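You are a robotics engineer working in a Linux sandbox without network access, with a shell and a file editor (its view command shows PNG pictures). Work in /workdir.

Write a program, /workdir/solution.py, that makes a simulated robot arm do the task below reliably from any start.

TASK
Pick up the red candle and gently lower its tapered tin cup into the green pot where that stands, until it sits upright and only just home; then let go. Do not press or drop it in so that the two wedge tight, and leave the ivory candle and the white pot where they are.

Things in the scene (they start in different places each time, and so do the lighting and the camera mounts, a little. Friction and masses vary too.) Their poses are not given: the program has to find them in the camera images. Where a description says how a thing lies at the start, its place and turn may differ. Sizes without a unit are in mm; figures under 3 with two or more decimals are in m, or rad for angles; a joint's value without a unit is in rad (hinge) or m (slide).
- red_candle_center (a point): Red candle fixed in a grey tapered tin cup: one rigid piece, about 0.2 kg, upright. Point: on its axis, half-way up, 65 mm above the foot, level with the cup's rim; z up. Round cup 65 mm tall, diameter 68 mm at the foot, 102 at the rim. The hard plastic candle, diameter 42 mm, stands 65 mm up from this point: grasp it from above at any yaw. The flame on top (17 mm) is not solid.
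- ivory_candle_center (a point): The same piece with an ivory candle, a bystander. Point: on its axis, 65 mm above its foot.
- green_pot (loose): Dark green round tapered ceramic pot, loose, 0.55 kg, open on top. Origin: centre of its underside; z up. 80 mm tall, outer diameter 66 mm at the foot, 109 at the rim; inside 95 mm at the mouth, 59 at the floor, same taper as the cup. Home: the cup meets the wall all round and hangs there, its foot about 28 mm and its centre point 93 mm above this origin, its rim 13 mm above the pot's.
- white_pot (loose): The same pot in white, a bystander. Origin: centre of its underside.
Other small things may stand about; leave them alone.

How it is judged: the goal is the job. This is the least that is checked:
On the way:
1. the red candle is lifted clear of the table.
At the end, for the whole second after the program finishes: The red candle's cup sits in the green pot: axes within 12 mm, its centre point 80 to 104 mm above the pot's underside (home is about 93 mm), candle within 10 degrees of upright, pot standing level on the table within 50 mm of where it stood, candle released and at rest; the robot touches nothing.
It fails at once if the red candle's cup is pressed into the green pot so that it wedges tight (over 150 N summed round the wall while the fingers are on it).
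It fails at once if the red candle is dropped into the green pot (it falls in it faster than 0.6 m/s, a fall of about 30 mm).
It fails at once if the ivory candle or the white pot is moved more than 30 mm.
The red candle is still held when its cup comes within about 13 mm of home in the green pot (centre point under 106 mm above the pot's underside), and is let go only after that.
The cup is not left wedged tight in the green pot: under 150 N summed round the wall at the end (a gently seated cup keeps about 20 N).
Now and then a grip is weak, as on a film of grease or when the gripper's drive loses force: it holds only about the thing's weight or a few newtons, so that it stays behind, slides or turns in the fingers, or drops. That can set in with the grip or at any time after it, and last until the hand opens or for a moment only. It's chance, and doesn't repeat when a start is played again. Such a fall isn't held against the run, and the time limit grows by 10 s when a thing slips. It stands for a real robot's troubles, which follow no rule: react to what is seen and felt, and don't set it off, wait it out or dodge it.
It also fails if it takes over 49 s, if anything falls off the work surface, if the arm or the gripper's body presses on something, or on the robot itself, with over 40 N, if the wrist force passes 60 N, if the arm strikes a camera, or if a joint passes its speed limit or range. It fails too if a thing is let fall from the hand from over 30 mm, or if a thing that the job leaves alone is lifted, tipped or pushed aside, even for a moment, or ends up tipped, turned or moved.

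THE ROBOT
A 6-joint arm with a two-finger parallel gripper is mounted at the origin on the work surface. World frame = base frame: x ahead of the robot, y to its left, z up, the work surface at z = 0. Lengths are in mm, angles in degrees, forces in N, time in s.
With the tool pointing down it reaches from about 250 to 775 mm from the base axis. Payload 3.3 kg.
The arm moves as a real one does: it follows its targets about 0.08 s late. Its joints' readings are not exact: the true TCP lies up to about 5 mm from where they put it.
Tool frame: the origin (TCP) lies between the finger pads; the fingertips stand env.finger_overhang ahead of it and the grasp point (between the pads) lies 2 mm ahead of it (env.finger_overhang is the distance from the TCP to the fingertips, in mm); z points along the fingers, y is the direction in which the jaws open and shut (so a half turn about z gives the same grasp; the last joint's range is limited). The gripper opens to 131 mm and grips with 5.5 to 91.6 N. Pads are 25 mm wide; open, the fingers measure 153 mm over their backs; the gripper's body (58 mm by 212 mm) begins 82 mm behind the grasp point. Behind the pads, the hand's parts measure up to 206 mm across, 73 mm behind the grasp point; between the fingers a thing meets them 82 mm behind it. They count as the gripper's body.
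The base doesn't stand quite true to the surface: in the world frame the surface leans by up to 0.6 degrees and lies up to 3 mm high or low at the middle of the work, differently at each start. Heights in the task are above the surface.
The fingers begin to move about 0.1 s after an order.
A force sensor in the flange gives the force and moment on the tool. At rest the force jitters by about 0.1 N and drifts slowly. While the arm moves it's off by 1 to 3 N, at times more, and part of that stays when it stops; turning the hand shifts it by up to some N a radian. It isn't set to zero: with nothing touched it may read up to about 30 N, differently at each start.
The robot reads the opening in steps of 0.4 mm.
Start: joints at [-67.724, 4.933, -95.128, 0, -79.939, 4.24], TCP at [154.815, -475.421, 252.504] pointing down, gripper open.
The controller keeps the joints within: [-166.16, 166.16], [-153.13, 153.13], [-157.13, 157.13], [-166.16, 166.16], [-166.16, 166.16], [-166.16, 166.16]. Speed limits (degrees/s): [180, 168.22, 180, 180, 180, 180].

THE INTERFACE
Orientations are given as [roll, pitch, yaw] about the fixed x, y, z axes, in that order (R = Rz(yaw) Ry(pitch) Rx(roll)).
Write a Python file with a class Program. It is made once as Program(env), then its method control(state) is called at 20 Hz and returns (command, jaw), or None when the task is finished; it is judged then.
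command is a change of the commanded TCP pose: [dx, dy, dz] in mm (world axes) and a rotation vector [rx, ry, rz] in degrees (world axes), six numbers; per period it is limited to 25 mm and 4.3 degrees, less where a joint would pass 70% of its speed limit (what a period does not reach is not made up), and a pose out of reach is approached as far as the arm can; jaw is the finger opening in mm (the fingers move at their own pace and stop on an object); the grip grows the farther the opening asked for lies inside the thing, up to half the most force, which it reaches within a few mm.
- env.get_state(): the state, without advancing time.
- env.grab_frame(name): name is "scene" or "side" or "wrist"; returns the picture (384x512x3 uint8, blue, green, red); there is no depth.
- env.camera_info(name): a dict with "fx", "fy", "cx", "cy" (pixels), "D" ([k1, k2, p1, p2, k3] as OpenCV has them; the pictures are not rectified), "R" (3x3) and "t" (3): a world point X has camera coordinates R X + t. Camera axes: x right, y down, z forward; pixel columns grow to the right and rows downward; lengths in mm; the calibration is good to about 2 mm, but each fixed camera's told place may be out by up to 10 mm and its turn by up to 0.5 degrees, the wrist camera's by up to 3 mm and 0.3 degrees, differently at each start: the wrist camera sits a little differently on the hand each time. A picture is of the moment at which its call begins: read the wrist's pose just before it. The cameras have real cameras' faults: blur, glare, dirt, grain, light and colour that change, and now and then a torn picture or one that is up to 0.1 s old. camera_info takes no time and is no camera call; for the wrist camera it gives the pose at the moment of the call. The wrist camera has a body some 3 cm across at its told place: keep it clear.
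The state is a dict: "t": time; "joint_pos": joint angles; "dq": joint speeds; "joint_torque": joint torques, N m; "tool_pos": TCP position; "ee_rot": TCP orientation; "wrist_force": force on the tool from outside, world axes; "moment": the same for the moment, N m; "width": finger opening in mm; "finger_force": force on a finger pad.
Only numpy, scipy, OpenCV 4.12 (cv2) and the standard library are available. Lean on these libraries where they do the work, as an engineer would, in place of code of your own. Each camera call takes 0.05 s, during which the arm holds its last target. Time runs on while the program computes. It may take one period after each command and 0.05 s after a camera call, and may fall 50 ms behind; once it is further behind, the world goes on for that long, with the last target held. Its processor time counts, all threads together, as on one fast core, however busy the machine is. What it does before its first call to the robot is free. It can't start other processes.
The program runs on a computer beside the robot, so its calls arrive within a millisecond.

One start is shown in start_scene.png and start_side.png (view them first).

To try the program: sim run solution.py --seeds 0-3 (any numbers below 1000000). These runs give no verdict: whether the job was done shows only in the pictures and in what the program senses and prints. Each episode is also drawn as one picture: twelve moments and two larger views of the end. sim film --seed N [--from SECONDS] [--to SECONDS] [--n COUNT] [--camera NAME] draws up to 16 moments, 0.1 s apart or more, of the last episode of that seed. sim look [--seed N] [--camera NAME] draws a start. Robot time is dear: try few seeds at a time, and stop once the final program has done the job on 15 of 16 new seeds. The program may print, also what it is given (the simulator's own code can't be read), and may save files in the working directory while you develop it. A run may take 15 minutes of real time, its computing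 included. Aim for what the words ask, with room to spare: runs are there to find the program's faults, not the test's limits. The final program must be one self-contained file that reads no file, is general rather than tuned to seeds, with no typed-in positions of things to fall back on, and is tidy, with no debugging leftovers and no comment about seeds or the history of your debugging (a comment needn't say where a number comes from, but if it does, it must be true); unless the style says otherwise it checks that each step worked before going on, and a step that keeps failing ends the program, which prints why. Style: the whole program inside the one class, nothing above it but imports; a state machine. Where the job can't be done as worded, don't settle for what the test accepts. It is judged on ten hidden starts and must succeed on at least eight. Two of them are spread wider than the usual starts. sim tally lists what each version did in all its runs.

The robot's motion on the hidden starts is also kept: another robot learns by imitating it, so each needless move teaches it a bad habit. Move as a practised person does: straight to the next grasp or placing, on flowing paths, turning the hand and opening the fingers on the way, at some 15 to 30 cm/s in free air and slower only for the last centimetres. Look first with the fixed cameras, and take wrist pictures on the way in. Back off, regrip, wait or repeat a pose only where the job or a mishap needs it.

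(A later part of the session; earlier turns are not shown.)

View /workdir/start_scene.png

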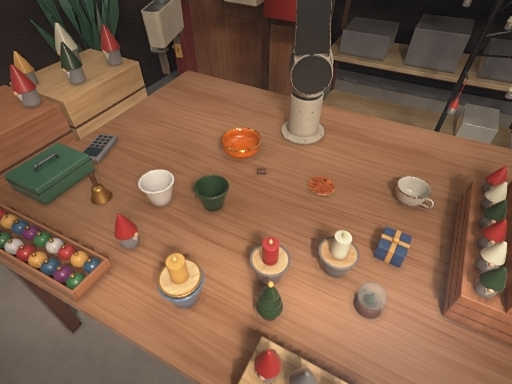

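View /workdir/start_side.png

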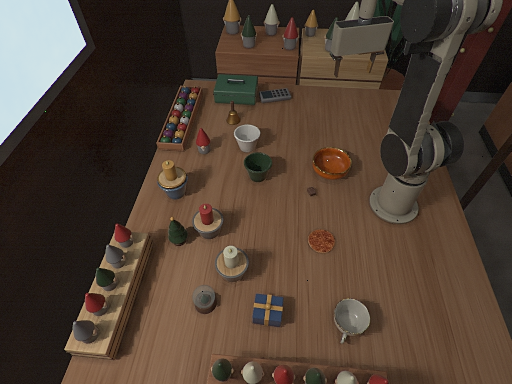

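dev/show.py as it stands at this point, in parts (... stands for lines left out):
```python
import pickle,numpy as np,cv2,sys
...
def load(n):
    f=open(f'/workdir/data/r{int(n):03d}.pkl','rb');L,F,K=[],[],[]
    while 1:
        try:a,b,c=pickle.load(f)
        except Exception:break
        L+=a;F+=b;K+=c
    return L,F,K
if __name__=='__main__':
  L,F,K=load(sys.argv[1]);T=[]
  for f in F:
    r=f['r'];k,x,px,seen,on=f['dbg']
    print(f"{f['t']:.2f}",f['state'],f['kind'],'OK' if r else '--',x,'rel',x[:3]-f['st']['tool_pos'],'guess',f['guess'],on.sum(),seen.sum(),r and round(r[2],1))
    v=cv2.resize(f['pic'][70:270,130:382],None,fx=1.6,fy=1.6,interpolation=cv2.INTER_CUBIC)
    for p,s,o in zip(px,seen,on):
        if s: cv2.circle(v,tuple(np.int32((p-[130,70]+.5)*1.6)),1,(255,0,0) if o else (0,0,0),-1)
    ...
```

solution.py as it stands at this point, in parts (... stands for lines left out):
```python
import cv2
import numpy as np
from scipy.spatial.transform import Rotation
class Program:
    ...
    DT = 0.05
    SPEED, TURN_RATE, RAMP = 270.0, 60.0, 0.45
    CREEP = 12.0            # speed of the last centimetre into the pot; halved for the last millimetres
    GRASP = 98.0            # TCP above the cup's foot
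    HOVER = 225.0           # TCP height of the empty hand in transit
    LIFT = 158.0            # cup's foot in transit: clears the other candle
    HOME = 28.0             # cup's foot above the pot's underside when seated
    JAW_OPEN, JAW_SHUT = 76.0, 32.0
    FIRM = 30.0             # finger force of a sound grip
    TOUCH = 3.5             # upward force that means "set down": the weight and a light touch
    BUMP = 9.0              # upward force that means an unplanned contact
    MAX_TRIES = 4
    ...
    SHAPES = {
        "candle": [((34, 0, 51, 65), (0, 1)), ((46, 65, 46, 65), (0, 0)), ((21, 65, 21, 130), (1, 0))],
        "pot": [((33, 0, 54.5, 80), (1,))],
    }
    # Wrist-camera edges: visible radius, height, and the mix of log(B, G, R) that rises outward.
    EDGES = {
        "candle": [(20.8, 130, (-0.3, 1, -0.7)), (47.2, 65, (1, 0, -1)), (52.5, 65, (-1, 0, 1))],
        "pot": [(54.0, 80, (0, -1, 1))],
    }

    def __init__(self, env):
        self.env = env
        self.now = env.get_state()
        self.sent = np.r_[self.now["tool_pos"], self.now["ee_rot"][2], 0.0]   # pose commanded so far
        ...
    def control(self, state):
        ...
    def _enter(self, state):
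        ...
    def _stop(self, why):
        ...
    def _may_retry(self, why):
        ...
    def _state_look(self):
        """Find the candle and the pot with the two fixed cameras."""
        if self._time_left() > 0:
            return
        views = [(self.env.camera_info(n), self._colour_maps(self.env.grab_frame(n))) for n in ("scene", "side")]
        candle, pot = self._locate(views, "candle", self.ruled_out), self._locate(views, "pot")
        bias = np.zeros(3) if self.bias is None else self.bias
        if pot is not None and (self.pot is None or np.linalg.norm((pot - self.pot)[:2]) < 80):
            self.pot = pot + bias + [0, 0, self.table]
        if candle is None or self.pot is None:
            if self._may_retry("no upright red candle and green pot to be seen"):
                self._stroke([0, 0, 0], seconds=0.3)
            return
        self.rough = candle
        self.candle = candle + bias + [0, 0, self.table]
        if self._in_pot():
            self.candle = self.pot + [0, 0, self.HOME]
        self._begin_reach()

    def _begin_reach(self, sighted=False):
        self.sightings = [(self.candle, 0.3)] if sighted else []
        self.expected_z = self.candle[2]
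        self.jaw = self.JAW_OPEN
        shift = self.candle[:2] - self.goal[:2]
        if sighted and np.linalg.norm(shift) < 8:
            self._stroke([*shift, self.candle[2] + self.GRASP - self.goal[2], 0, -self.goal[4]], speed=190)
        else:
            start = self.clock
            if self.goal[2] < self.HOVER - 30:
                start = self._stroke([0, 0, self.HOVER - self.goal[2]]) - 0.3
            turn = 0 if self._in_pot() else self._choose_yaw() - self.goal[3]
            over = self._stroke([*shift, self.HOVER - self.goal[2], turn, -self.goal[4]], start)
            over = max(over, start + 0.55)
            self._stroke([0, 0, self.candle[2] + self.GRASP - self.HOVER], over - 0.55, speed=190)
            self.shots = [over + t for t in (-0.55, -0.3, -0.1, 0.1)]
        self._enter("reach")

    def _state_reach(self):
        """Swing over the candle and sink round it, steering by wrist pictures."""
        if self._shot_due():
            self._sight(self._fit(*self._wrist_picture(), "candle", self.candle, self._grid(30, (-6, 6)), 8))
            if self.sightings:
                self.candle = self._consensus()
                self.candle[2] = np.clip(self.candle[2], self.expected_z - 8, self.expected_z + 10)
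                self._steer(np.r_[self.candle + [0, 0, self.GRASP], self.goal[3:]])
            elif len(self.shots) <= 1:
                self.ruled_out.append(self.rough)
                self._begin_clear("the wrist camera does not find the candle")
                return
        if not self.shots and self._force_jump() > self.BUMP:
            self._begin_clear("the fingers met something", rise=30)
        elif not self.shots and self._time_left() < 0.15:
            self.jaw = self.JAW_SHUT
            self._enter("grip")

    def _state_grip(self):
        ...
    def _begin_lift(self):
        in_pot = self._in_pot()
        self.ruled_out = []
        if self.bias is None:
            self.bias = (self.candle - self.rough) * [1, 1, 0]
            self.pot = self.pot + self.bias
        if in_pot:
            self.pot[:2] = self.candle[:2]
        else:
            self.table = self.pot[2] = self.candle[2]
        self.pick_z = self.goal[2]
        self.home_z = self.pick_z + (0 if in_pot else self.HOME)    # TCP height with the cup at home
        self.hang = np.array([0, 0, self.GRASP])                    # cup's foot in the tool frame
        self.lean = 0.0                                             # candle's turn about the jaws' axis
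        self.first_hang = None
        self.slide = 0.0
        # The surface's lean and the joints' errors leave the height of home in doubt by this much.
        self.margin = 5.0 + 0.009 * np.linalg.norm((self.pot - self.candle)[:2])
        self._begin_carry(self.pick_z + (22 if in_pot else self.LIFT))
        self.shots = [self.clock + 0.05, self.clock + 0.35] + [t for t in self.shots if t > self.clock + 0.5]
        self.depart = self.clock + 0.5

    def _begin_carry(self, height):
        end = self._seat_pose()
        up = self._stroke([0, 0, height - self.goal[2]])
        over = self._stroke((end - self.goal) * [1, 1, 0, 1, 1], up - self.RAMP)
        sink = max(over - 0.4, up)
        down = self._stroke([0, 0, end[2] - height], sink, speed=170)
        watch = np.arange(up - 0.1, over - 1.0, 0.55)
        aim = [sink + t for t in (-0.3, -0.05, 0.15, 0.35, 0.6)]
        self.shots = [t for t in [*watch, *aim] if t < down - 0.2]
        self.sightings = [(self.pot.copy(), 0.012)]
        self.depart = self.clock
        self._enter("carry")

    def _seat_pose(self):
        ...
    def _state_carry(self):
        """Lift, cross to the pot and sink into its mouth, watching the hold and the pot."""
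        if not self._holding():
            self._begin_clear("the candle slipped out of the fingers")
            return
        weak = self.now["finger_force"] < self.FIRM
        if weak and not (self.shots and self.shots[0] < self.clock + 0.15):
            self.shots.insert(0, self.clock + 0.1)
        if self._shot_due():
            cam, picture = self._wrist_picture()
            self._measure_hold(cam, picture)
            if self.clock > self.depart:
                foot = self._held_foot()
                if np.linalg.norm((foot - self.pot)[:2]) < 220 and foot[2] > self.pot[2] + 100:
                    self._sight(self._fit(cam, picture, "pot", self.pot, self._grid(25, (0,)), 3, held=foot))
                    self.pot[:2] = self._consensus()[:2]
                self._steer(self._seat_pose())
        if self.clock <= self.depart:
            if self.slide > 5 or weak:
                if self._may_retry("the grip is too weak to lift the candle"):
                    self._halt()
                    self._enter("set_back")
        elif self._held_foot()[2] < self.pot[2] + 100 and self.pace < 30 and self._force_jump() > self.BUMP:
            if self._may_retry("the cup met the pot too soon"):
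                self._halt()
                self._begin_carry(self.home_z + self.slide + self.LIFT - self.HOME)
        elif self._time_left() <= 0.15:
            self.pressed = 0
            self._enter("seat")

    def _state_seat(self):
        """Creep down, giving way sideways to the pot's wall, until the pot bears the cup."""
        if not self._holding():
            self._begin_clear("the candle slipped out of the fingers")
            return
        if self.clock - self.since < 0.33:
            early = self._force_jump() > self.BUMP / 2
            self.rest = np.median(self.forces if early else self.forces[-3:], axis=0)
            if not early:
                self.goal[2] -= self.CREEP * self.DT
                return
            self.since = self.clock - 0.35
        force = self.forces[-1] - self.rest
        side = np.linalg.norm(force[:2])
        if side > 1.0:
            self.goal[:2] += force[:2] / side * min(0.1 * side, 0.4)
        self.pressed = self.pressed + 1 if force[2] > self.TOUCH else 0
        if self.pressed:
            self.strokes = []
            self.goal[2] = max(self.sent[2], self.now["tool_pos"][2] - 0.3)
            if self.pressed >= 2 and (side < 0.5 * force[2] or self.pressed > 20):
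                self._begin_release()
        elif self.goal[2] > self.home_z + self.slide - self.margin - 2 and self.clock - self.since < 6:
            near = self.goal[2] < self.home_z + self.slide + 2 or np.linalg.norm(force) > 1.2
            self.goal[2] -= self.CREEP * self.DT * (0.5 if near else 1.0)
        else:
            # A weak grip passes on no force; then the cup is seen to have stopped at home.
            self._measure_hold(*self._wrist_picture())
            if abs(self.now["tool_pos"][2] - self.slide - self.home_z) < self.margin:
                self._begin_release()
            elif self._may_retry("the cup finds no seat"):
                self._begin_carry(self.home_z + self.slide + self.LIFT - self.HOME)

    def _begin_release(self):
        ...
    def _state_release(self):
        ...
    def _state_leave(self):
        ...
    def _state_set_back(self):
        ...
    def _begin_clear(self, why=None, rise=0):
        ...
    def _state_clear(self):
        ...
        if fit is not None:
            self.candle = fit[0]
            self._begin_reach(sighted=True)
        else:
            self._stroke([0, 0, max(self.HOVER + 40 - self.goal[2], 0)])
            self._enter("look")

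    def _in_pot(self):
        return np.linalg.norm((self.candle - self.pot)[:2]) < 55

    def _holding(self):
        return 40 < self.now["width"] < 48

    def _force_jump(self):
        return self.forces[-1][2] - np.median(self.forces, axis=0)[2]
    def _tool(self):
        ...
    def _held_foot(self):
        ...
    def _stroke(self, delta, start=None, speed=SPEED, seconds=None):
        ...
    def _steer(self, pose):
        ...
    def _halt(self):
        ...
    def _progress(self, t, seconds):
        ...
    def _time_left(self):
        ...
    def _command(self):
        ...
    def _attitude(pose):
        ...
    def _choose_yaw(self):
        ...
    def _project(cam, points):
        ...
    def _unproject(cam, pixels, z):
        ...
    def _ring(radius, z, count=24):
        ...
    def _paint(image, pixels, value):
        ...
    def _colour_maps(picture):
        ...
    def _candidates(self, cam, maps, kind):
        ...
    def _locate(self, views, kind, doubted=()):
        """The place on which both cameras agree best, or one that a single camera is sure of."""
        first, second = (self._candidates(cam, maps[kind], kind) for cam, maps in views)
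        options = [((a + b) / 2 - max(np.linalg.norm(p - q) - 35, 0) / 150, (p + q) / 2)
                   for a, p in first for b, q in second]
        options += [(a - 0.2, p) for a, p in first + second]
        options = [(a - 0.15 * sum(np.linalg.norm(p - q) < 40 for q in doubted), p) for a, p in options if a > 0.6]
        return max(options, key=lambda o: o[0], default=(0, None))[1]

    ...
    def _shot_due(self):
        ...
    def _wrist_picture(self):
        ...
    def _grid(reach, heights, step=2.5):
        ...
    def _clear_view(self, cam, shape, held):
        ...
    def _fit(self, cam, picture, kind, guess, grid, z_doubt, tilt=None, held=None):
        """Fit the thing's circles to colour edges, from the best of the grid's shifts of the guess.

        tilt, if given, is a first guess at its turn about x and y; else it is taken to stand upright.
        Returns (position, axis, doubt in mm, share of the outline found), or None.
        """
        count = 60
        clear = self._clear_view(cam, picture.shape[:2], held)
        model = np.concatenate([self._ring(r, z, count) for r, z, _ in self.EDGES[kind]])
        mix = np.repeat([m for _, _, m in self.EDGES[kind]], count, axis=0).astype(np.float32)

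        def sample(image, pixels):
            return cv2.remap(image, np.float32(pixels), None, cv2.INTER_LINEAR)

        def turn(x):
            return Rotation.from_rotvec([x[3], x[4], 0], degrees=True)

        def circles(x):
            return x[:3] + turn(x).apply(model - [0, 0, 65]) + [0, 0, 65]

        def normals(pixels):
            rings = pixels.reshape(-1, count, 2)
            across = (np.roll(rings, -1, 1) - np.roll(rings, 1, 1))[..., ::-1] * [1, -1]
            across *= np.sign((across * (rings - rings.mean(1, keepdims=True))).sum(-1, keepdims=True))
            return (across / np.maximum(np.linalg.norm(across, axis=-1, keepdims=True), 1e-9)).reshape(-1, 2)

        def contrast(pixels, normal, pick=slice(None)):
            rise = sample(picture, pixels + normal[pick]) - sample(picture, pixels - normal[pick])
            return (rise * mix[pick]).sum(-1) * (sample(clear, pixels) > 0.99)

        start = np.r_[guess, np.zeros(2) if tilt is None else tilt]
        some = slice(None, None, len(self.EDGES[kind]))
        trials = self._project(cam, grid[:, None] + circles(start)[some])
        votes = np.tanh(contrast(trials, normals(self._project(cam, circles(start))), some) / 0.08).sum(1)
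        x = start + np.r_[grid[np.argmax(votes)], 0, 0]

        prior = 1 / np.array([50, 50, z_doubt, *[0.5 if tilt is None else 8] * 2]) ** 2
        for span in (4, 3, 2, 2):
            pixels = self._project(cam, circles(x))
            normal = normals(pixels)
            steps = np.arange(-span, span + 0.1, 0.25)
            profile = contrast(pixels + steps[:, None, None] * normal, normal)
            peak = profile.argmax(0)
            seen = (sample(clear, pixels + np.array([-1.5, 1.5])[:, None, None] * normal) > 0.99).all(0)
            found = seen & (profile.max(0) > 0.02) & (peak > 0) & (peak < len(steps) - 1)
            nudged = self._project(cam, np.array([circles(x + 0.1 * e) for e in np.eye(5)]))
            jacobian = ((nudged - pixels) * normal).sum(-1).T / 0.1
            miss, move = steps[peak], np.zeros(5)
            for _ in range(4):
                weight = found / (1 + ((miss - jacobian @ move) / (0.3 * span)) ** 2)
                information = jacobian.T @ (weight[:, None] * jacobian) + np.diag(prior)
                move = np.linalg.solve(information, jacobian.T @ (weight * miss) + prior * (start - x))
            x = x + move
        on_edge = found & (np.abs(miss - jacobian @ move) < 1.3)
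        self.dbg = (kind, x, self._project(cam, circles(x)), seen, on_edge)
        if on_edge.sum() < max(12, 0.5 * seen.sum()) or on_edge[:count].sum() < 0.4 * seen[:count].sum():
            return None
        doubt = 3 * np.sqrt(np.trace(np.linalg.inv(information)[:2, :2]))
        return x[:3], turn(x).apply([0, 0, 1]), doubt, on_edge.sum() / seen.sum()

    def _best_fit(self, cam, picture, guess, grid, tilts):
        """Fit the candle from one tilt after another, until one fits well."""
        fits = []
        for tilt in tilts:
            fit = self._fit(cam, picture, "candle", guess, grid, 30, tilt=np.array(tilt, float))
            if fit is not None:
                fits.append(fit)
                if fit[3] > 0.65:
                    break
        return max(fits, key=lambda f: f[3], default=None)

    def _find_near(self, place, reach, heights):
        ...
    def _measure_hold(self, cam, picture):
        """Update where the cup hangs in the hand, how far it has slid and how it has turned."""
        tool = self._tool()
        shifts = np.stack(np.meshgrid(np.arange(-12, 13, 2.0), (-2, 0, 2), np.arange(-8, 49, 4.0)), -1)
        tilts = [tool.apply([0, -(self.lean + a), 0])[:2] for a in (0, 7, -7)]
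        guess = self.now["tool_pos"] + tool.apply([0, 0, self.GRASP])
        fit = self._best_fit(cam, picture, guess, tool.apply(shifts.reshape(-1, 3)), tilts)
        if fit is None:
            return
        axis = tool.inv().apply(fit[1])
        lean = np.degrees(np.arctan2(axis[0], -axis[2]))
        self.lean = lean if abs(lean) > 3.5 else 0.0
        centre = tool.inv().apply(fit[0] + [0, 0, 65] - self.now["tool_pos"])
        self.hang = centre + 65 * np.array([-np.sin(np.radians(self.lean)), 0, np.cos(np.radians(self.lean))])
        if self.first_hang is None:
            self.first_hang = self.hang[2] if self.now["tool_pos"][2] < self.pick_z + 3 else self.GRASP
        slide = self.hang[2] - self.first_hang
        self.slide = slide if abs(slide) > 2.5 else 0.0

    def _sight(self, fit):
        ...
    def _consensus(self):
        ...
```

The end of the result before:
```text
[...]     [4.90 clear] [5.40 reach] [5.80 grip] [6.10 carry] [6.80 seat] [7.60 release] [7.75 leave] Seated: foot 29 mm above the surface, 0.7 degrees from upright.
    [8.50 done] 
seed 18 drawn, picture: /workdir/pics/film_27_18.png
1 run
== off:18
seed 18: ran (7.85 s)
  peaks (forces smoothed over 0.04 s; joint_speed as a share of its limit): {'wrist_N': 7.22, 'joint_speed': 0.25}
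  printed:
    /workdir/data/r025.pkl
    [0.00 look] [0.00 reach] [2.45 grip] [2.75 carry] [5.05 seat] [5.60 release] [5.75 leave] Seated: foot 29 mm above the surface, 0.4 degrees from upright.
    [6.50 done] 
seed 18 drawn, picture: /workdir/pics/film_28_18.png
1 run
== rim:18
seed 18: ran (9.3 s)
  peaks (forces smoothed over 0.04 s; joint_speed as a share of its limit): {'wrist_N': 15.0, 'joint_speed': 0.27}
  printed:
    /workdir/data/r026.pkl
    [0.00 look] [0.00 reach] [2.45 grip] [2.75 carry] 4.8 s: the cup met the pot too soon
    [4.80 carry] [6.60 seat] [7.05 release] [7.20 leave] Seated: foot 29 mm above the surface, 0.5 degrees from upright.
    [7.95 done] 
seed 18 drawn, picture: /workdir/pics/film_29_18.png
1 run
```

```bash
cd /workdir; f(){ python3 dev/show.py $@ | grep -v "reach candle" | cut -c1-135; echo; }; f 9 | grep candle; f 23 3.0 3.6 | grep -v pot; f 25 5 5.8 | tail -18;  f 26 4.55 5.1 | tail -14; f 22 4.5 8.0 | grep -v " reach "
```

View /workdir/pics/film_25_9.png

```text
2.95 carry candle OK [ 446.6 -165.7   -2.1    0.2    0.7] rel [ -0.    2.  -98.1] guess [ 446.6 -167.8   -2.1] 80 80 0.7
3.30 carry candle OK [ 442.6 -164.5   22.3    0.3    1.3] rel [ -0.4   2.2 -98.2] guess [ 442.  -166.4   22.5] 80 80 0.7
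3.85 carry candle OK [ 454.8 -145.8  149.7    0.3    0.7] rel [ -0.1   2.1 -98.4] guess [ 455.  -147.9  150.1] 80 80 0.7
4.40 carry candle OK [508.6 -13.1 147.9   0.6   0.5] rel [  -0.4    2.3 -105.8] guess [509.3 -15.4 155.8] 76 81 0.8
5.00 carry candle OK [570.2 136.5 156.3   0.5   0.6] rel [  -0.4    2.2 -105.5] guess [570.8 134.4 163.8] 74 81 0.9
5.25 carry candle OK [593.3 197.7 156.4   0.7   0.7] rel [  -0.4    2.2 -105.3] guess [593.9 195.6 163.7] 69 81 0.9
5.45 carry candle OK [608.8 242.8 156.2   0.6   0.8] rel [  -0.4    2.2 -104.9] guess [609.4 240.7 163.1] 74 80 0.8
5.65 carry candle OK [618.2 266.3 143.2   0.5   1.1] rel [  -0.5    2.  -104.8] guess [618.5 264.1 150. ] 78 81 0.8
5.90 carry candle OK [620.3 268.3 105.7   0.8   1. ] rel [  -0.4    2.2 -104.3] guess [620.9 266.2 111.9] 75 81 0.8
8.05 leave candle OK [620.8 269.7  25.7   0.2   0.7] rel [  -0.5    1.6 -179.6] guess [620.7 270.1  27.8] 160 176 1.1
3.05 carry candle OK [ 519.2 -218.3   -1.4   -0.2    0.9] rel [ -0.1  -1.4 -96.2] guess [ 519.4 -216.9   -3.1] 80 80 0.7
3.25 set_back candle OK [ 518.4 -217.7   -1.    -0.2    1.1] rel [  0.6  -1.3 -96.9] guess [ 517.6 -216.3   -2.1] 81 81 0.7
3.75 clear candle OK [ 518.3 -217.8   -2.2   -0.4    0.8] rel [  -0.5   -0.7 -104.1] guess [ 518.8 -217.3   -4. ] 82 84 0.9
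4.25 carry candle OK [ 519.  -220.3   -1.4   -0.2    1. ] rel [  -0.6   -1.6 -100.4] guess [ 519.9 -218.7    1.1] 81 81 0.7
4.55 carry candle OK [ 513.3 -218.2    9.6   -0.1    1.9] rel [  -1.1   -1.4 -100.2] guess [ 513.2 -216.4   11.9] 81 81 0.7
5.45 carry candle OK [ 525.5 -122.   153.5   -0.7    1.1] rel [  -0.8   -1.5 -101.1] guess [ 526.3 -120.5  156.6] 80 81 0.8
5.70 carry candle OK [531.5 -54.6 154.8  -0.4   1. ] rel [  -0.8   -1.5 -101.1] guess [532.4 -53.1 157.9] 69 80 0.8
5.90 carry candle OK [533.8  -6.3 153.9  -0.1   1.1] rel [  -0.8   -1.6 -102.1] guess [534.6  -4.7 158. ] 70 81 0.8
6.10 carry candle OK [538.6  14.7 141.1  -0.1   0.8] rel [  -0.4   -1.4 -103.6] guess [539.8  16.2 146.7] 70 80 0.8
6.35 carry candle OK [536.5  15.2  98.2  -0.1   1.3] rel [  -0.8   -1.6 -103.6] guess [537.4  16.8 103.8] 68 80 0.9
8.70 leave candle OK [536.1  16.6  24.   -0.3   0.5] rel [  -1.3   -1.9 -178.9] guess [536.7  16.9  25.4] 152 173 1.1
3.00 carry    [ 518.8 -217.3   94.4   18.     0. ] [ 519.2 -216.9   94.9] F [-4.4  3.3 -4.8] w 41.5 ff 45.9
3.05 carry    [ 518.8 -217.3   97.5   18.     0. ] [ 519.3 -216.9   94.9] F [-5.8  3.3 -4.7] w 41.5 ff 45.8
3.15 carry    [ 518.8 -217.3  101.9   18.     0. ] [ 519.3 -216.9   94.9] F [-5.6  3.5 -5. ] w 41.5 ff 45.8
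3.20 set_back [ 518.8 -217.3  101.9   18.     0. ] [ 519.2 -216.9   94.9] F [-4.2  3.2 -5.4] w 41.9 ff 10.8
3.25 clear    [ 518.8 -217.3  101.9   18.     0. ] [ 517.9 -216.4   95.9] F [-5.7  3.2 -5.2] w 41.9 ff 5.4
3.35 clear    [ 518.8 -217.3  101.9   18.     0. ] [ 517.7 -216.4   99. ] F [-6.1  3.2 -4.1] w 41.9 ff 4.9
3.40 clear    [ 518.8 -217.3  101.9   18.     0. ] [ 518.1 -216.5   99.9] F [-5.7  3.1 -4.8] w 41.9 ff 4.9
3.45 clear    [ 518.8 -217.3  101.9   18.     0. ] [ 518.4 -216.6  100.4] F [-5.8  3.1 -4.5] w 46.8 ff 0.0
3.50 clear    [ 518.8 -217.3  101.9   18.     0. ] [ 518.6 -216.7  100.8] F [-5.8  3.  -4.3] w 56.4 ff 0.0
3.55 clear    [ 518.8 -217.3  101.9   18.     0. ] [ 518.7 -216.7  101. ] F [-5.5  2.8 -4.5] w 67.2 ff 0.0
3.60 clear    [ 518.8 -217.3  101.9   18.     0. ] [ 518.8 -216.8  101.3] F [-5.6  3.2 -4.2] w 73.0 ff 0.0

5.00 carry    [ 578.8 -128.   133.1  -37.     0. ] [ 577.9 -129.   141.3] F [-4.2 -5.9 -1.6] w 41.5 ff 45.8
5.05 seat     [ 578.8 -128.   132.1  -37.     0. ] [ 577.9 -128.7  136.9] F [-4.9 -6.6 -1.8] w 41.5 ff 45.8
5.10 seat     [ 578.8 -128.   131.2  -37.     0. ] [ 578.  -128.6  134. ] F [-5.  -6.4 -1.5] w 41.5 ff 45.8
5.15 seat     [ 578.8 -128.   130.6  -37.     0. ] [ 578.2 -128.5  132.6] F [-5.  -6.9 -1. ] w 41.5 ff 45.8
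5.20 seat     [ 578.8 -128.   130.   -37.     0. ] [ 578.5 -128.4  132.1] F [-4.6 -7.3 -0.6] w 41.5 ff 45.8
5.25 seat     [ 578.8 -128.   129.4  -37.     0. ] [ 578.9 -128.4  131.8] F [-4.4 -7.2 -0.6] w 41.5 ff 45.8
5.30 seat     [ 578.8 -128.   128.8  -37.     0. ] [ 579.2 -128.4  131.6] F [-4.5 -7.1 -0.3] w 41.5 ff 45.8
5.35 seat     [ 578.8 -128.   128.2  -37.     0. ] [ 579.3 -128.4  131.1] F [-4.3 -7.3 -0.3] w 41.5 ff 45.8
5.40 seat     [ 578.8 -128.   127.6  -37.     0. ] [ 579.3 -128.3  130.4] F [-4.5 -6.8 -0.3] w 41.5 ff 45.8
5.45 seat     [ 578.8 -128.   127.   -37.     0. ] [ 579.2 -128.3  129.6] F [-4.8 -6.8 -0.6] w 41.5 ff 45.8
5.50 seat     [ 578.8 -128.   126.7  -37.     0. ] [ 579.1 -128.2  128.8] F [-4.1 -6.3 -0.3] w 41.5 ff 45.8
5.55 seat     [ 578.8 -128.   127.8  -37.     0. ] [ 579.1 -128.2  128.1] F [-4.8 -6.5  3.8] w 41.5 ff 45.8
5.60 release  [ 578.7 -128.   127.8  -37.     0. ] [ 579.1 -128.2  128. ] F [-5.4 -6.4  7.6] w 41.5 ff 45.8
5.65 release  [ 578.7 -128.   127.8  -37.     0. ] [ 579.1 -128.2  127.9] F [-5.6 -6.6  7.4] w 41.5 ff 45.8
5.70 release  [ 578.7 -128.   127.8  -37.     0. ] [ 579.1 -128.2  128. ] F [-5.6 -6.6  7.8] w 41.5 ff 45.8
5.75 leave    [ 578.7 -128.   128.   -37.     0. ] [ 579.1 -128.2  127.9] F [-2.6 -7.6  0.9] w 46.5 ff 0.0
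5.80 leave    [ 578.7 -128.   129.1  -37.     0. ] [ 579.1 -128.2  127.9] F [-3.4 -7.6  0.6] w 55.7 ff 0.0

6.15 carry pot -- [ 581.9 -134.4   -0.6   -0.    -0. ] rel [  -0.6   -1.7 -202. ] guess [ 582.3 -134.4   -0.6] 8 8 None
7.95 leave candle OK [ 583.3 -135.4   28.2    0.3   -0.4] rel [   1.5   -2.5 -181. ] guess [ 583.3 -134.5   33. ] 154 176 1.1
4.55 carry    [ 588.7 -137.4  193.8  -37.     0. ] [ 588.4 -139.2  218.1] F [-4.1 -6.9  0.3] w 41.5 ff 45.8
4.60 carry    [ 588.7 -137.4  181.1  -37.     0. ] [ 588.7 -139.2  209.2] F [-2.6 -6.7 -0.3] w 41.5 ff 45.8
4.65 carry    [ 588.7 -137.4  168.3  -37.     0. ] [ 588.3 -139.1  199.9] F [-3.2 -7.2 -0.6] w 41.5 ff 45.8
4.75 carry    [ 588.7 -137.4  160.   -37.     0. ] [ 587.1 -138.9  182. ] F [-4.8 -8.2 -2.2] w 41.5 ff 45.8
4.80 carry    [ 588.7 -137.4  176.1  -37.     0. ] [ 588.3 -139.3  175.9] F [-2.7 -8.5 12.7] w 41.5 ff 45.7
4.85 carry    [ 588.7 -137.4  177.2  -37.     0. ] [ 589.5 -139.4  168.7] F [-0.3 -7.4 -6.3] w 41.5 ff 45.7
4.90 carry    [ 588.7 -137.4  180.1  -37.     0. ] [ 586.9 -138.9  167.6] F [-4.2 -6.8 -1.4] w 41.5 ff 45.7
4.95 carry    [ 588.7 -137.4  185.2  -37.     0. ] [ 585.4 -138.3  170.7] F [-8.9 -0.7 -0.4] w 41.5 ff 45.8
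5.00 carry    [ 588.7 -137.4  192.7  -37.     0. ] [ 586.3 -138.3  174.8] F [-3.2 -6.6 -2.5] w 41.5 ff 45.8
5.05 carry    [ 588.7 -137.4  202.   -37.     0. ] [ 587.3 -138.3  179.9] F [-3.6 -7.8 -3.4] w 41.5 ff 45.8
5.10 carry    [ 588.  -136.8  212.6  -37.     0. ] [ 587.4 -138.2  186.8] F [-3.9 -6.8 -3.3] w 41.5 ff 45.8

3.05 carry candle OK [ 519.2 -218.3   -1.4   -0.2    0.9] rel [ -0.1  -1.4 -96.2] guess [ 519.4 -216.9   -3.1] 80 80 0.7
3.40 carry candle OK [ 515.4 -217.    23.1   -0.1    1.6] rel [ -0.4  -1.2 -96. ] guess [ 514.9 -215.4   21.1] 80 80 0.7
4.25 carry candle OK [ 526.5 -120.4  156.1   -0.1    1. ] rel [ -0.3  -1.3 -96.9] guess [ 526.8 -119.1  155. ] 80 80 0.8
4.25 carry pot OK [536.3  16.3  -4.   -0.1   0. ] rel [   9.6  135.4 -257. ] guess [536.5  18.5  -4. ] 52 60 2.6
4.50 carry candle OK [531.1 -53.  156.4  -0.1   1. ] rel [ -0.3  -1.3 -96.8] guess [531.3 -51.7 155.1] 69 80 0.8
4.50 carry pot OK [536.1  15.7  -4.7  -0.1   0. ] rel [   4.6   67.4 -257.8] guess [536.4  17.3  -4. ] 33 34 3.1
4.70 carry candle OK [533.7  -4.6 147.   -0.4   0.8] rel [  -0.6   -1.1 -106.1] guess [534.2  -3.5 155.1] 60 79 0.9
4.70 carry pot OK [536.3  15.9  -4.4  -0.   -0. ] rel [   2.    19.4 -257.5] guess [536.3  16.8  -4. ] 20 20 2.7
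5.30 clear candle OK [535.7  17.6  22.3  -0.2   0.4] rel [  -0.7    1.4 -228.4] guess [536.5  16.6  -4. ] 161 180 1.2
6.70 carry candle -- [540.4  16.5  24.7   1.5   8.4] rel [  4.7  -0.9 -95.8] guess [535.6  17.4  22.5] 51 84 None
6.70 carry candle OK [540.5  16.7  24.8   0.3   9.5] rel [  4.8  -0.7 -95.8] guess [535.6  17.4  22.5] 56 85 0.9
7.00 carry candle OK [539.4  16.6  40.3   0.    8.9] rel [  5.4  -0.6 -96.6] guess [533.6  17.2  38.9] 57 87 1.0
7.20 carry candle OK [537.9  16.5  49.5  -0.3  12.7] rel [  1.3  -1.  -94. ] guess [537.   17.5  45.5] 64 83 0.9
8.70 leave candle OK [543.1  22.   23.3  -0.4   0.1] rel [  13.7    4.5 -182.2] guess [535.   18.7  31.7] 172 172 0.8
4.50 carry    [534.7  -7.3 251.5  18.    0. ] [531.5 -51.7 253.1] F [-6.4  1.6 -6.2] w 41.5 ff 45.8
4.60 carry    [535.4   2.  250.2  18.    0. ] [533.3 -25.2 253.1] F [-5.6  1.4 -6.5] w 41.5 ff 45.8
4.65 carry    [536.1  11.7 245.9  18.    0. ] [533.7 -14.7 253.1] F [-5.2  3.2 -6.5] w 41.5 ff 45.8
4.70 carry    [536.5  16.6 238.9  18.    0. ] [534.3  -3.5 253.1] F [-6.1  3.  -3.9] w 45.7 ff 0.0
4.80 clear    [536.5  16.6 250.6  18.    0. ] [536.7  11.6 250.6] F [-5.9  3.4 -2.5] w 36.5 ff 0.0
4.85 clear    [536.5  16.6 250.6  18.    0. ] [537.2  14.7 247.2] F [-4.3  4.4 -7. ] w 33.4 ff 0.0
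4.90 clear    [536.5  16.6 250.6  18.    0. ] [536.4  16.1 246.7] F [-5.3  4.3 -5.4] w 32.6 ff 0.0
4.95 clear    [536.5  16.6 250.6  18.    0. ] [535.7  16.1 248.5] F [-6.4  2.7 -3.9] w 37.6 ff 0.0
5.00 clear    [536.5  16.6 250.6  18.    0. ] [536.1  16.2 249.7] F [-5.5  3.  -4.1] w 46.8 ff 0.0
5.05 clear    [536.5  16.6 250.6  18.    0. ] [536.5  16.2 250.2] F [-5.7  3.1 -4.1] w 58.0 ff 0.0
5.10 clear    [536.5  16.6 250.6  18.    0. ] [536.4  16.2 250.3] F [-5.7  3.3 -4.2] w 68.7 ff 0.0
5.15 clear    [536.5  16.6 250.6  18.    0. ] [536.2  16.2 250.3] F [-6.   3.  -4.1] w 73.3 ff 0.0
5.20 clear    [536.5  16.6 250.6  18.    0. ] [536.1  16.2 250.3] F [-6.1  3.1 -4.2] w 75.3 ff 0.0
5.25 clear    [536.5  16.6 250.6  18.    0. ] [536.2  16.2 250.5] F [-5.8  3.1 -4.1] w 75.6 ff 0.0
6.35 grip     [535.7  17.6 120.5  18.    0. ] [534.8  16.7 124.2] F [-6.1  3.2 -5.2] w 76.0 ff 0.0
6.40 grip     [535.7  17.6 120.3  18.    0. ] [534.9  16.9 121.6] F [-6.   3.2 -5.1] w 76.0 ff 0.0
6.45 grip     [535.7  17.6 120.3  18.    0. ] [535.1  17.  120.6] F [-5.8  3.1 -4.6] w 76.0 ff 0.0
6.50 grip     [535.7  17.6 120.3  18.    0. ] [535.5  17.1 120.5] F [-4.9  3.4 -3.5] w 71.0 ff 0.0
6.55 grip     [535.7  17.6 120.3  18.    0. ] [535.6  17.2 120.5] F [-5.5  3.2 -3.6] w 61.4 ff 0.0
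6.60 grip     [535.7  17.6 120.3  18.    0. ] [535.6  17.3 120.5] F [-5.6  3.1 -4. ] w 50.7 ff 0.0
6.65 carry    [535.7  17.6 121.3  18.    0. ] [535.7  17.3 120.5] F [-4.1  1.4 -1.7] w 41.5 ff 45.8
6.70 carry    [535.7  17.6 126.7  18.    0. ] [535.7  17.4 120.5] F [-5.9  3.2 -2.2] w 41.5 ff 45.7
6.80 carry    [535.7  17.6 132.3  18.    0. ] [535.7  17.4 120.5] F [-5.8  3.3 -2.8] w 41.5 ff 45.7
6.85 carry    [535.7  17.6 137.5  18.    0. ] [535.1  17.3 121.3] F [-3.6  3.4 -8.2] w 41.5 ff 45.7
6.90 carry    [535.7  17.6 141.   18.    0. ] [533.3  17.2 124.9] F [-5.3  3.  -8.2] w 41.5 ff 45.7
6.95 carry    [535.7  17.6 142.3  18.    0. ] [532.9  17.1 130.7] F [-6.6  2.7 -6.7] w 41.5 ff 45.7
7.00 carry    [535.7  17.6 141.9  18.    0. ] [534.   17.2 136.9] F [-7.   3.2 -5.2] w 41.5 ff 45.7
7.10 carry    [535.7  17.6 140.3  18.    0. ] [536.6  17.5 143.4] F [-5.   2.9 -5.4] w 41.5 ff 45.7
7.15 carry    [535.7  17.6 135.4  18.    0. ] [536.7  17.5 143.5] F [-6.2  2.9 -7.6] w 41.5 ff 45.7
7.20 carry    [535.4  17.5 129.6  18.   -0.5] [536.7  17.5 143.5] F [-5.8  2.9 -6.6] w 41.5 ff 45.7
7.30 carry    [534.4  17.4 126.9  18.   -2.1] [537.3  17.6 140.2] F [-5.9  2.9 -5. ] w 41.5 ff 45.7
7.35 carry    [532.9  17.2 125.6  18.   -4.9] [538.1  17.6 136.2] F [-4.9  2.6 -1. ] w 41.5 ff 45.7
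7.40 carry    [531.1  17.  125.3  18.   -8. ] [537.9  18.  129.9] F [-4.6  2.5 -5.5] w 41.5 ff 45.7
7.45 carry    [529.7  16.8 125.3  18.  -10.5] [536.5  18.7 124.4] F [-5.   4.1 -3.3] w 41.5 ff 45.7
7.50 seat     [528.8  16.7 125.3  18.  -12. ] [534.3  18.6 122.5] F [-5.6  0.7  2.3] w 41.5 ff 45.8
7.55 seat     [528.6  16.7 124.7  18.  -12.4] [530.8  18.2 123. ] F [-7.4  0.7 -3.4] w 41.5 ff 45.8
7.60 seat     [528.6  16.7 124.1  18.  -12.4] [526.6  18.1 124. ] F [-9.1  1.9 -5.6] w 41.5 ff 45.8
7.65 seat     [528.6  16.7 123.5  18.  -12.4] [524.6  18.1 125. ] F [-8.7  1.9 -5.2] w 41.5 ff 45.8
7.70 seat     [528.6  16.7 122.9  18.  -12.4] [525.3  18.  125.6] F [-6.   2.9 -3.8] w 41.5 ff 45.8
7.75 seat     [528.4  16.7 125.   18.  -12.4] [526.6  17.8 125.3] F [-7.8  3.8  1.9] w 41.5 ff 45.8
7.80 release  [528.3  16.9 125.   18.  -12.4] [527.9  17.9 124.9] F [-7.   4.6  3.7] w 41.5 ff 45.8
7.85 release  [528.3  16.9 125.   18.  -12.4] [528.5  18.  125. ] F [-7.7  3.3 -3.6] w 41.5 ff 45.8
7.90 release  [528.3  16.9 125.   18.  -12.4] [528.7  17.9 125.1] F [-7.3  3.3 -2.4] w 41.5 ff 45.8
7.95 leave    [528.3  16.9 125.2  18.  -12.4] [528.7  17.8 125.1] F [-5.9  3.  -3.9] w 46.5 ff 0.0
8.00 leave    [528.3  16.9 126.3  18.  -12.4] [528.7  17.5 125.1] F [-6.1  3.  -3.8] w 55.7 ff 0.0
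```

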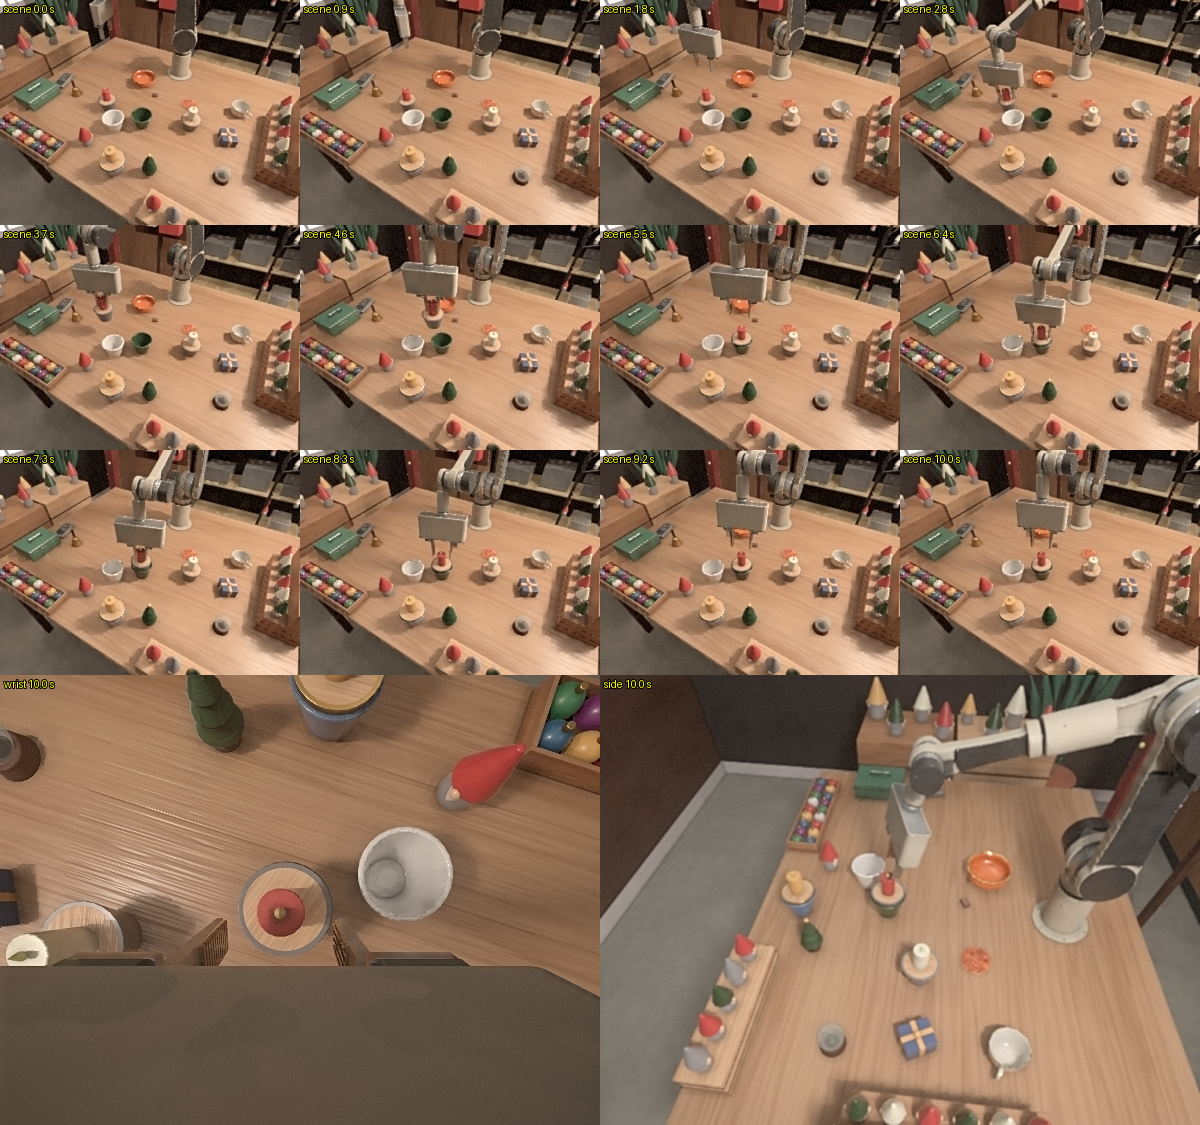

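```bash
cd /workdir; python3 - <<'E'
s=open('solution.py').read()
def R(a,b):
    global s
    assert a in s,a
    s=s.replace(a,b)
R('''        "pot": [(54.0, 80''','''        "potted": [(20.8, 130, (-0.3, 1, -0.7)), (47.2, 65, (1, 0, -1))],    # the outer rim merges with the pot's
        "pot": [(54.0, 80''')
R('''            self._sight(self._fit(*self._wrist_picture(), "candle", self.candle, self._grid(30, (-6, 6)), 8))
''','''            kind = "potted" if self._in_pot(self.candle) else "candle"
            self._sight(self._fit(*self._wrist_picture(), kind, self.candle, self._grid(30, (-6, 6)), 8))
''')
s=s.replace('self._in_pot()','self._in_pot(self.candle)')
R('''    def _in_pot(self):
        return np.linalg.norm((self.candle - self.pot)[:2]) < 55
''','''    def _in_pot(self, foot):
        return np.linalg.norm((foot - self.pot)[:2]) < 55 and foot[2] < self.pot[2] + 80
''')
R('''        fits = []
        for tilt in tilts:
            fit = self._fit(cam, picture, "candle",''','''        kind = "potted" if self._in_pot(guess) else "candle"
        fits = []
        for tilt in tilts:
            fit = self._fit(cam, picture, kind,''')
R('''        self.lean = lean if abs(lean) > 3.5 else 0.0
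''','''        if fit[3] > 0.8:
            self.lean = lean if abs(lean) > 3.5 else 0.0
''')
R('self.pick_z = self.goal[2]','self.pick_z = self.now["tool_pos"][2]')
R('''        self.sightings = [(self.pot.copy(), 0.03)]'''.replace('0.03','0.012'),'''        self.sightings = [(self.pot.copy(), 0.012)]
        self.commit = sink + 0.15 if height > self.home_z + 80 else np.inf''')
R('''        elif self._held_foot()[2] < self.pot[2] + 100 and self.pace''','''        elif self.clock > self.commit and len(self.sightings) < 2:
            self._try_again("the wrist camera does not find the pot")
        elif self._held_foot()[2] < self.pot[2] + 100 and self.pace''')
R('''            if self._may_retry("the cup met the pot too soon"):
                self._halt()
                self._begin_carry(self.home_z + self.slide + self.LIFT - self.HOME)
''','''            self._try_again("the cup met the pot too soon")
''')
R('''            elif self._may_retry("the cup finds no seat"):
                self._begin_carry(self.home_z + self.slide + self.LIFT - self.HOME)
''','''            else:
                self._try_again("the cup finds no seat")

    def _try_again(self, why):
        """Rise to where the pot can be seen and come down anew."""
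        if self._may_retry(why):
            self._halt()
            self._begin_carry(self.home_z + self.slide + self.LIFT - self.HOME)
''')
R("for a, p in options if a > 0.6]","for a, p in options if a > 0.55]")
open('solution.py','w').write(s)
E
cat > dev/re.py <<'E'
import sys,os;sys.path[:]=[p for p in sys.path if not p.endswith('dev')]+['.','dev'];from show import *
from solution import Program
P=Program.__new__(Program)
for n in range(1,27):
  L,F,K=load(n)
  for f in F:
    if f['state']=='leave' or (n in(22,24) and f['t']>5.2 and f['kind']=='candle'):
      P.now=f['st'];r=P._fit(f['cam'],np.log(f['pic'].astype(np.float32)+40.5),'potted',f['guess'],f['grid'],*f['a'],**f['k'])
      print(n,f['state'],f"{f['t']:.2f}",P.dbg[1],r and round(r[3],2),'| was',f['dbg'][1])
E
mv dev/re.py dev/refit.py; python3 dev/refit.py; python3 dev/show.py 23 6.7 7.9 | tail -24 | cut -c1-120
```

```text
1 leave 8.45 [435.1 215.9  22.9   0.7  -0.2] 1.0 | was [435.  215.7  23.7   0.6  -0.3]
2 leave 7.85 [ 578.2 -305.1   20.     0.3   -0. ] 1.0 | was [ 578.2 -305.3   20.5    0.3    0. ]
3 leave 7.05 [ 398.7 -356.1   20.6    0.4   -0.6] 1.0 | was [ 398.6 -356.3   21.4    0.3   -0.5]
4 leave 7.10 [655.  -87.2  23.6  -0.    0.5] 1.0 | was [655.2 -87.2  24.3  -0.1   0.4]
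5 leave 8.90 [394.  236.1  25.9  -0.2  -0.3] 0.98 | was [394.1 236.3  26.8  -0.2  -0.3]
6 leave 10.00 [ 526.4 -200.2   24.     0.2    0.4] 1.0 | was [ 526.4 -200.4   24.9    0.3    0.3]
7 leave 7.40 [536.3  16.3  23.1  -0.1   0.5] 1.0 | was [536.4  16.2  23.5  -0.3   0.5]
8 leave 7.36 [ 616.3 -162.7   27.7    0.1    0.3] 1.0 | was [ 616.3 -162.8   28.4    0.2    0.3]
9 leave 8.05 [620.3 269.8  24.8   0.2   0.8] 0.97 | was [620.8 269.7  25.7   0.2   0.7]
10 leave 7.80 [582.8 211.5  19.9  -0.2   0.1] 1.0 | was [583.1 211.4  20.4  -0.3   0. ]
11 leave 8.10 [587.6 -42.9  28.    0.1  -0.4] 0.98 | was [587.7 -43.4  29.3   0.2  -0.4]
12 leave 8.70 [392.9 277.8  26.4   0.1   0.4] 1.0 | was [393.3 278.   27.7   0.    0.3]
13 leave 9.05 [454.  210.1  23.2  -0.2  -0. ] 1.0 | was [454.2 210.3  24.2  -0.3   0. ]
14 leave 8.35 [621.3 -34.6  28.1   0.1   0.2] 1.0 | was [621.4 -34.8  29.    0.1   0.1]
15 leave 10.60 [ 575.6 -132.2   25.4    0.6   -0.1] 1.0 | was [ 575.5 -132.3   26.2    0.7   -0.1]
16 leave 8.20 [630.1 266.8  25.    0.3   0.4] 1.0 | was [630.4 266.8  26.2   0.3   0.4]
17 leave 6.50 [ 574.4 -124.8   28.     0.2   -0.3] 1.0 | was [ 574.5 -124.8   28.3    0.2   -0.4]
18 leave 7.65 [500.8 -37.4  23.2   0.2  -0. ] 1.0 | was [500.9 -37.4  23.5   0.2  -0. ]
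19 leave 8.75 [ 460.6 -251.8   26.4    0.2   -0.2] 1.0 | was [ 460.6 -252.    27.5    0.4   -0.2]
20 leave 8.85 [ 468.3 -382.1   28.6   -0.2    0.3] 1.0 | was [ 468.3 -382.3   29.3   -0.2    0.3]
21 leave 10.10 [ 398.7 -355.7   20.4    0.5   -0.8] 1.0 | was [ 398.7 -356.1   21.2    0.4   -0.7]
22 clear 5.30 [535.4  17.6  21.2  -0.    0.4] 1.0 | was [535.7  17.6  22.3  -0.2   0.4]
22 carry 6.70 [536.   16.5  24.8   0.2   1.2] 1.0 | was [540.4  16.5  24.7   1.5   8.4]
22 carry 6.70 [536.1  16.6  25.3  -1.9   7.8] None | was [540.5  16.7  24.8   0.3   9.5]
22 carry 7.00 [534.5  16.5  42.   -2.1   9. ] None | was [539.4  16.6  40.3   0.    8.9]
22 carry 7.20 [537.7  16.4  48.8   0.7  13.1] 0.9 | was [537.9  16.5  49.5  -0.3  12.7]
22 leave 8.70 [542.9  22.2  22.2  -0.2   0.2] 1.0 | was [543.1  22.   23.3  -0.4   0.1]
23 leave 8.70 [535.9  16.6  23.5  -0.3   0.5] 1.0 | was [536.1  16.6  24.   -0.3   0.5]
24 clear 5.40 [ 572.1 -122.4   29.8    0.6   -0. ] 0.99 | was [ 572.2 -122.4   29.8    0.6   -0.1]
24 carry 6.15 [ 572.  -122.9   29.6    0.9   -0.5] 1.0 | was [ 574.9 -126.4   28.8   -1.9   -3. ]
24 carry 6.15 [ 572.2 -122.9   30.6    5.5    5.9] None | was [ 575.3 -126.6   29.8    6.9    5.5]
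24 carry 6.45 [ 571.7 -122.8   46.4    4.7    6.1] None | was [ 575.  -126.8   43.9    6.1    5.7]
24 carry 6.45 [ 571.8 -123.2   46.6    9.5    9. ] 0.88 | was [ 576.6 -127.7   45.2   10.9   13.9]
24 carry 6.45 [ 571.5 -122.9   45.9    1.1   -0.4] 1.0 | was [ 571.5 -123.    47.     1.2   -0.1]
24 carry 6.65 [ 573.7 -123.2   52.4    0.9   -0.8] 1.0 | was [ 573.9 -123.4   53.6    0.9   -0.5]
24 leave 8.50 [ 571.5 -122.5   27.7    0.4   -0.5] 1.0 | was [ 571.7 -122.6   28.5    0.4   -0.5]
25 leave 6.50 [ 578.1 -128.4   28.1    0.3   -0.3] 1.0 | was [ 578.1 -128.5   28.4    0.3   -0.3]
26 leave 7.95 [ 583.3 -135.3   27.6    0.2   -0.5] 1.0 | was [ 583.3 -135.4   28.2    0.3   -0.4]
6.75 seat     [537.5  18.6 137.   18.    0. ] [536.7  17.3 141.9] F [-5.6  3.1 -8.2] w 41.5 ff 35.7
6.80 seat     [537.5  18.6 136.   18.    0. ] [536.8  17.5 138.8] F [-5.9  3.1 -7.5] w 41.5 ff 35.7
6.85 seat     [537.5  18.6 135.3  18.    0. ] [536.9  17.7 137.2] F [-5.9  3.  -6.9] w 41.5 ff 35.7
6.90 seat     [537.5  18.6 134.7  18.    0. ] [537.3  17.9 136.6] F [-5.7  3.1 -6.3] w 41.5 ff 35.7
6.95 seat     [537.5  18.6 134.1  18.    0. ] [537.7  18.  136.3] F [-5.7  2.8 -6.2] w 41.5 ff 35.7
7.00 seat     [537.5  18.6 133.5  18.    0. ] [537.9  18.2 136.1] F [-6.5  3.2 -5.7] w 41.5 ff 35.7
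7.05 seat     [537.5  18.6 132.9  18.    0. ] [537.9  18.3 135.7] F [-6.4  3.5 -5.6] w 41.5 ff 35.7
7.10 seat     [537.5  18.6 132.3  18.    0. ] [537.8  18.3 135. ] F [-6.4  3.4 -5.9] w 41.5 ff 35.7
7.15 seat     [537.5  18.6 131.7  18.    0. ] [537.7  18.4 134.3] F [-6.4  3.2 -6. ] w 41.5 ff 35.7
7.20 seat     [537.5  18.6 131.1  18.    0. ] [537.6  18.4 133.5] F [-6.2  3.4 -5.9] w 41.5 ff 35.7
7.25 seat     [537.5  18.6 130.8  18.    0. ] [537.5  18.4 132.7] F [-6.7  3.6 -6.3] w 41.5 ff 35.7
7.30 seat     [537.5  18.6 130.5  18.    0. ] [537.5  18.4 132. ] F [-6.4  3.9 -5.8] w 41.5 ff 35.7
7.35 seat     [537.5  18.6 130.2  18.    0. ] [537.5  18.4 131.4] F [-6.5  4.2 -5.6] w 41.5 ff 35.7
7.40 seat     [537.5  18.6 129.9  18.    0. ] [537.5  18.4 131.1] F [-6.3  4.  -5.6] w 41.5 ff 35.7
7.45 seat     [537.5  18.6 129.6  18.    0. ] [537.6  18.5 130.8] F [-6.4  4.1 -5.3] w 41.5 ff 35.7
7.50 seat     [537.5  18.6 129.3  18.    0. ] [537.6  18.4 130.6] F [-6.4  3.9 -5.8] w 41.5 ff 35.7
7.55 seat     [537.5  18.6 129.   18.    0. ] [537.6  18.4 130.3] F [-6.4  4.2 -5.5] w 41.5 ff 35.7
7.60 seat     [537.5  18.6 128.7  18.    0. ] [537.6  18.4 130. ] F [-6.3  4.1 -5.4] w 41.5 ff 35.7
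7.65 seat     [537.5  18.6 128.4  18.    0. ] [537.5  18.4 129.7] F [-6.8  3.6 -4.4] w 41.5 ff 35.7
7.70 seat     [537.5  18.6 128.1  18.    0. ] [537.5  18.4 129.4] F [-7.   3.6 -3.7] w 41.5 ff 35.7
7.75 seat     [537.3  18.6 128.9  18.    0. ] [537.5  18.4 129.2] F [-7.5  3.9 -1.9] w 41.5 ff 35.7
7.80 release  [537.3  18.7 128.9  18.    0. ] [537.5  18.4 129. ] F [-7.3  4.5 -1.6] w 41.5 ff 35.7
7.85 release  [537.3  18.7 128.9  18.    0. ] [537.5  18.4 129. ] F [-7.   4.5 -2.2] w 41.5 ff 35.7
7.90 release  [537.3  18.7 128.9  18.    0. ] [537.5  18.4 129. ] F [-6.9  4.4 -2.4] w 41.5 ff 35.7
```

```bash
cd /workdir; python3 - <<'E'
s=open('solution.py').read()
def R(a,b):
    global s
    assert a in s,a
    s=s.replace(a,b)
R('''        self.dbg = (kind, x, self._project(cam, circles(x)), seen, on_edge)
''','')
R('''        """Fit the candle from one tilt after another, until one fits well."""
''','''        """Fit the candle from the first tilt; if that fits badly, take the best of them all."""
''')
R('''        fits = []
        for tilt in tilts:
            fit = self._fit(cam, picture, kind, guess, grid, 30, tilt=np.array(tilt, float))
            if fit is not None:
                fits.append(fit)
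                if fit[3] > 0.65:
                    break
        return max(fits, key=lambda f: f[3], default=None)
''','''        fits = [self._fit(cam, picture, kind, guess, grid, 30, tilt=tilts[0])]
        if fits[0] is None or fits[0][3] < 0.65:
            fits += [self._fit(cam, picture, kind, guess, grid, 30, tilt=tilt) for tilt in tilts[1:]]
        return max(filter(None, fits), key=lambda fit: fit[3], default=None)
''')
R("tool.apply([0, -(self.lean + a), 0])[:2] for a in (0, 7, -7)]","tool.apply([0, a, 0])[:2] for a in (0, 8, -8)]")
R('''        if fit[3] > 0.8:
            self.lean = lean if abs(lean) > 3.5 else 0.0
''','''        confirmed = fit[3] > 0.8 and abs(lean - self.lean_seen) < 2.5
        self.lean_seen = lean
        if abs(lean) > 3.5 and not confirmed:
            return
        self.lean = lean if abs(lean) > 3.5 else 0.0
''')
R("        self.lean = 0.0                                             #","        self.lean = self.lean_seen = 0.0                            #")
R("slide if abs(slide) > 2.5","slide if slide > 2.5")
R('''        self.first_hang = None
        self.slide = 0.0
''','''        self.first_hang = None                                      # its depth before the lift
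        self.slide = 0.0                                            # how far it has slid down since
''')
R('''        self.depart = self.clock + 0.5
''','''        self.depart = self.clock + 0.5      # until then the hand rises straight and can set the candle back
''')
R('''        self.commit = sink''','''        # The cup goes no lower unless the wrist camera has seen the pot by this time.
        self.commit = sink''')
R('''        if self.clock - self.since < 0.33:
''','''        if self.clock - self.since < 0.33:      # take the force's zero while the arm settles into the creep
''')
open('solution.py','w').write(s)
E
cat > dev/run.sh <<'E'
cd /workdir; sed 's/^        if on_edge.sum() < max/        self.dbg = (kind, x, self._project(cam, circles(x)), seen, on_edge)\n&/' solution.py | cat - dev/wrap.txt $2 > dev/logged.py; sim run dev/logged.py --seeds $1
E
cat >> dev/inj.txt <<'E'
    def _locate(s, views, kind, doubted=()):
        p = super()._locate(views, kind, doubted)
        if MODE == 'wrong' and kind == 'candle' and not s.tries:
            return super()._locate(views, kind, [p] * 5)
        return p
    def _fit(s, cam, pic, kind, *a, **k):
        r = super()._fit(cam, pic, kind, *a, **k)
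        return None if MODE == 'nopot' and kind == 'pot' and not s.tries else r
E
for m in drop:13 wrong:11 nopot:18 inpot:3; do (cat dev/inj.txt; echo "MODE='${m%:*}'") > dev/x.txt; echo "== $m"; bash dev/run.sh ${m#*:} dev/x.txt; done
```

```text
== drop:13
seed 13: stopped at 11.92 s: the arm or the gripper's body pressed on something with over 40 N (11.92 s, 0.06 s of it while the program computed)
  peaks (forces smoothed over 0.04 s; joint_speed as a share of its limit): {'wrist_N': 52.3, 'joint_speed': 0.64}
  printed:
    /workdir/data/r027.pkl
    [0.00 look] [0.00 reach] [2.85 grip] [3.15 carry] 5.0 s: the candle slipped out of the fingers
    [4.95 clear] [5.45 look] [5.81 reach] 6.9 s: the wrist camera does not find the candle
    [6.86 clear] [7.36 look] [8.11 reach] 9.6 s: the wrist camera does not find the candle
    [9.61 clear] [10.11 look] [10.86 reach] 
seed 13 drawn, picture: /workdir/pics/film_30_13.png
1 run
== wrong:11
seed 11: ran (14.55 s)
  peaks (forces smoothed over 0.04 s; joint_speed as a share of its limit): {'wrist_N': 6.54, 'joint_speed': 0.46}
  printed:
    /workdir/data/r028.pkl
    [0.00 look] [0.00 reach] 3.0 s: the wrist camera does not find the candle
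    [2.95 clear] [3.45 look] [4.20 reach] [6.30 grip] [6.60 carry] 6.8 s: the grip is too weak to lift the candle
    [6.85 set_back] [7.70 clear] [8.20 reach] [8.30 grip] [8.60 carry] [11.20 seat] [12.30 release] [12.45 leave] Seated: foot 25 mm above the surface, 0.4 degrees from upright.
    [13.20 done] 
seed 11 drawn, picture: /workdir/pics/film_31_11.png
1 run
== nopot:18
seed 18: ran (8.3 s)
  peaks (forces smoothed over 0.04 s; joint_speed as a share of its limit): {'wrist_N': 4.59, 'joint_speed': 0.23}
  printed:
    /workdir/data/r029.pkl
    [0.00 look] [0.00 reach] [2.45 grip] [2.75 carry] 4.2 s: the wrist camera does not find the pot
    [4.15 carry] [5.35 seat] [6.05 release] [6.20 leave] Seated: foot 29 mm above the surface, 0.3 degrees from upright.
    [6.95 done] 
seed 18 drawn, picture: /workdir/pics/film_32_18.png
1 run
== inpot:3
seed 3: ran (11.45 s)
  peaks (forces smoothed over 0.04 s; joint_speed as a share of its limit): {'wrist_N': 6.26, 'joint_speed': 0.22}
  printed:
    /workdir/data/r030.pkl
    [0.00 look] [0.00 reach] [2.60 grip] [2.90 carry] 5.2 s: the candle slipped out of the fingers
    [5.15 clear] [5.65 reach] [6.10 grip] [6.40 carry] 6.6 s: the grip is too weak to lift the candle
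    [6.60 set_back] [6.65 clear] [7.15 reach] [7.40 grip] [7.70 carry] [8.40 seat] [9.20 release] [9.35 leave] Seated: foot 26 mm above the surface, 0.8 degrees from upright.
    [10.10 done] 
seed 3 drawn, picture: /workdir/pics/film_33_3.png
1 run
```

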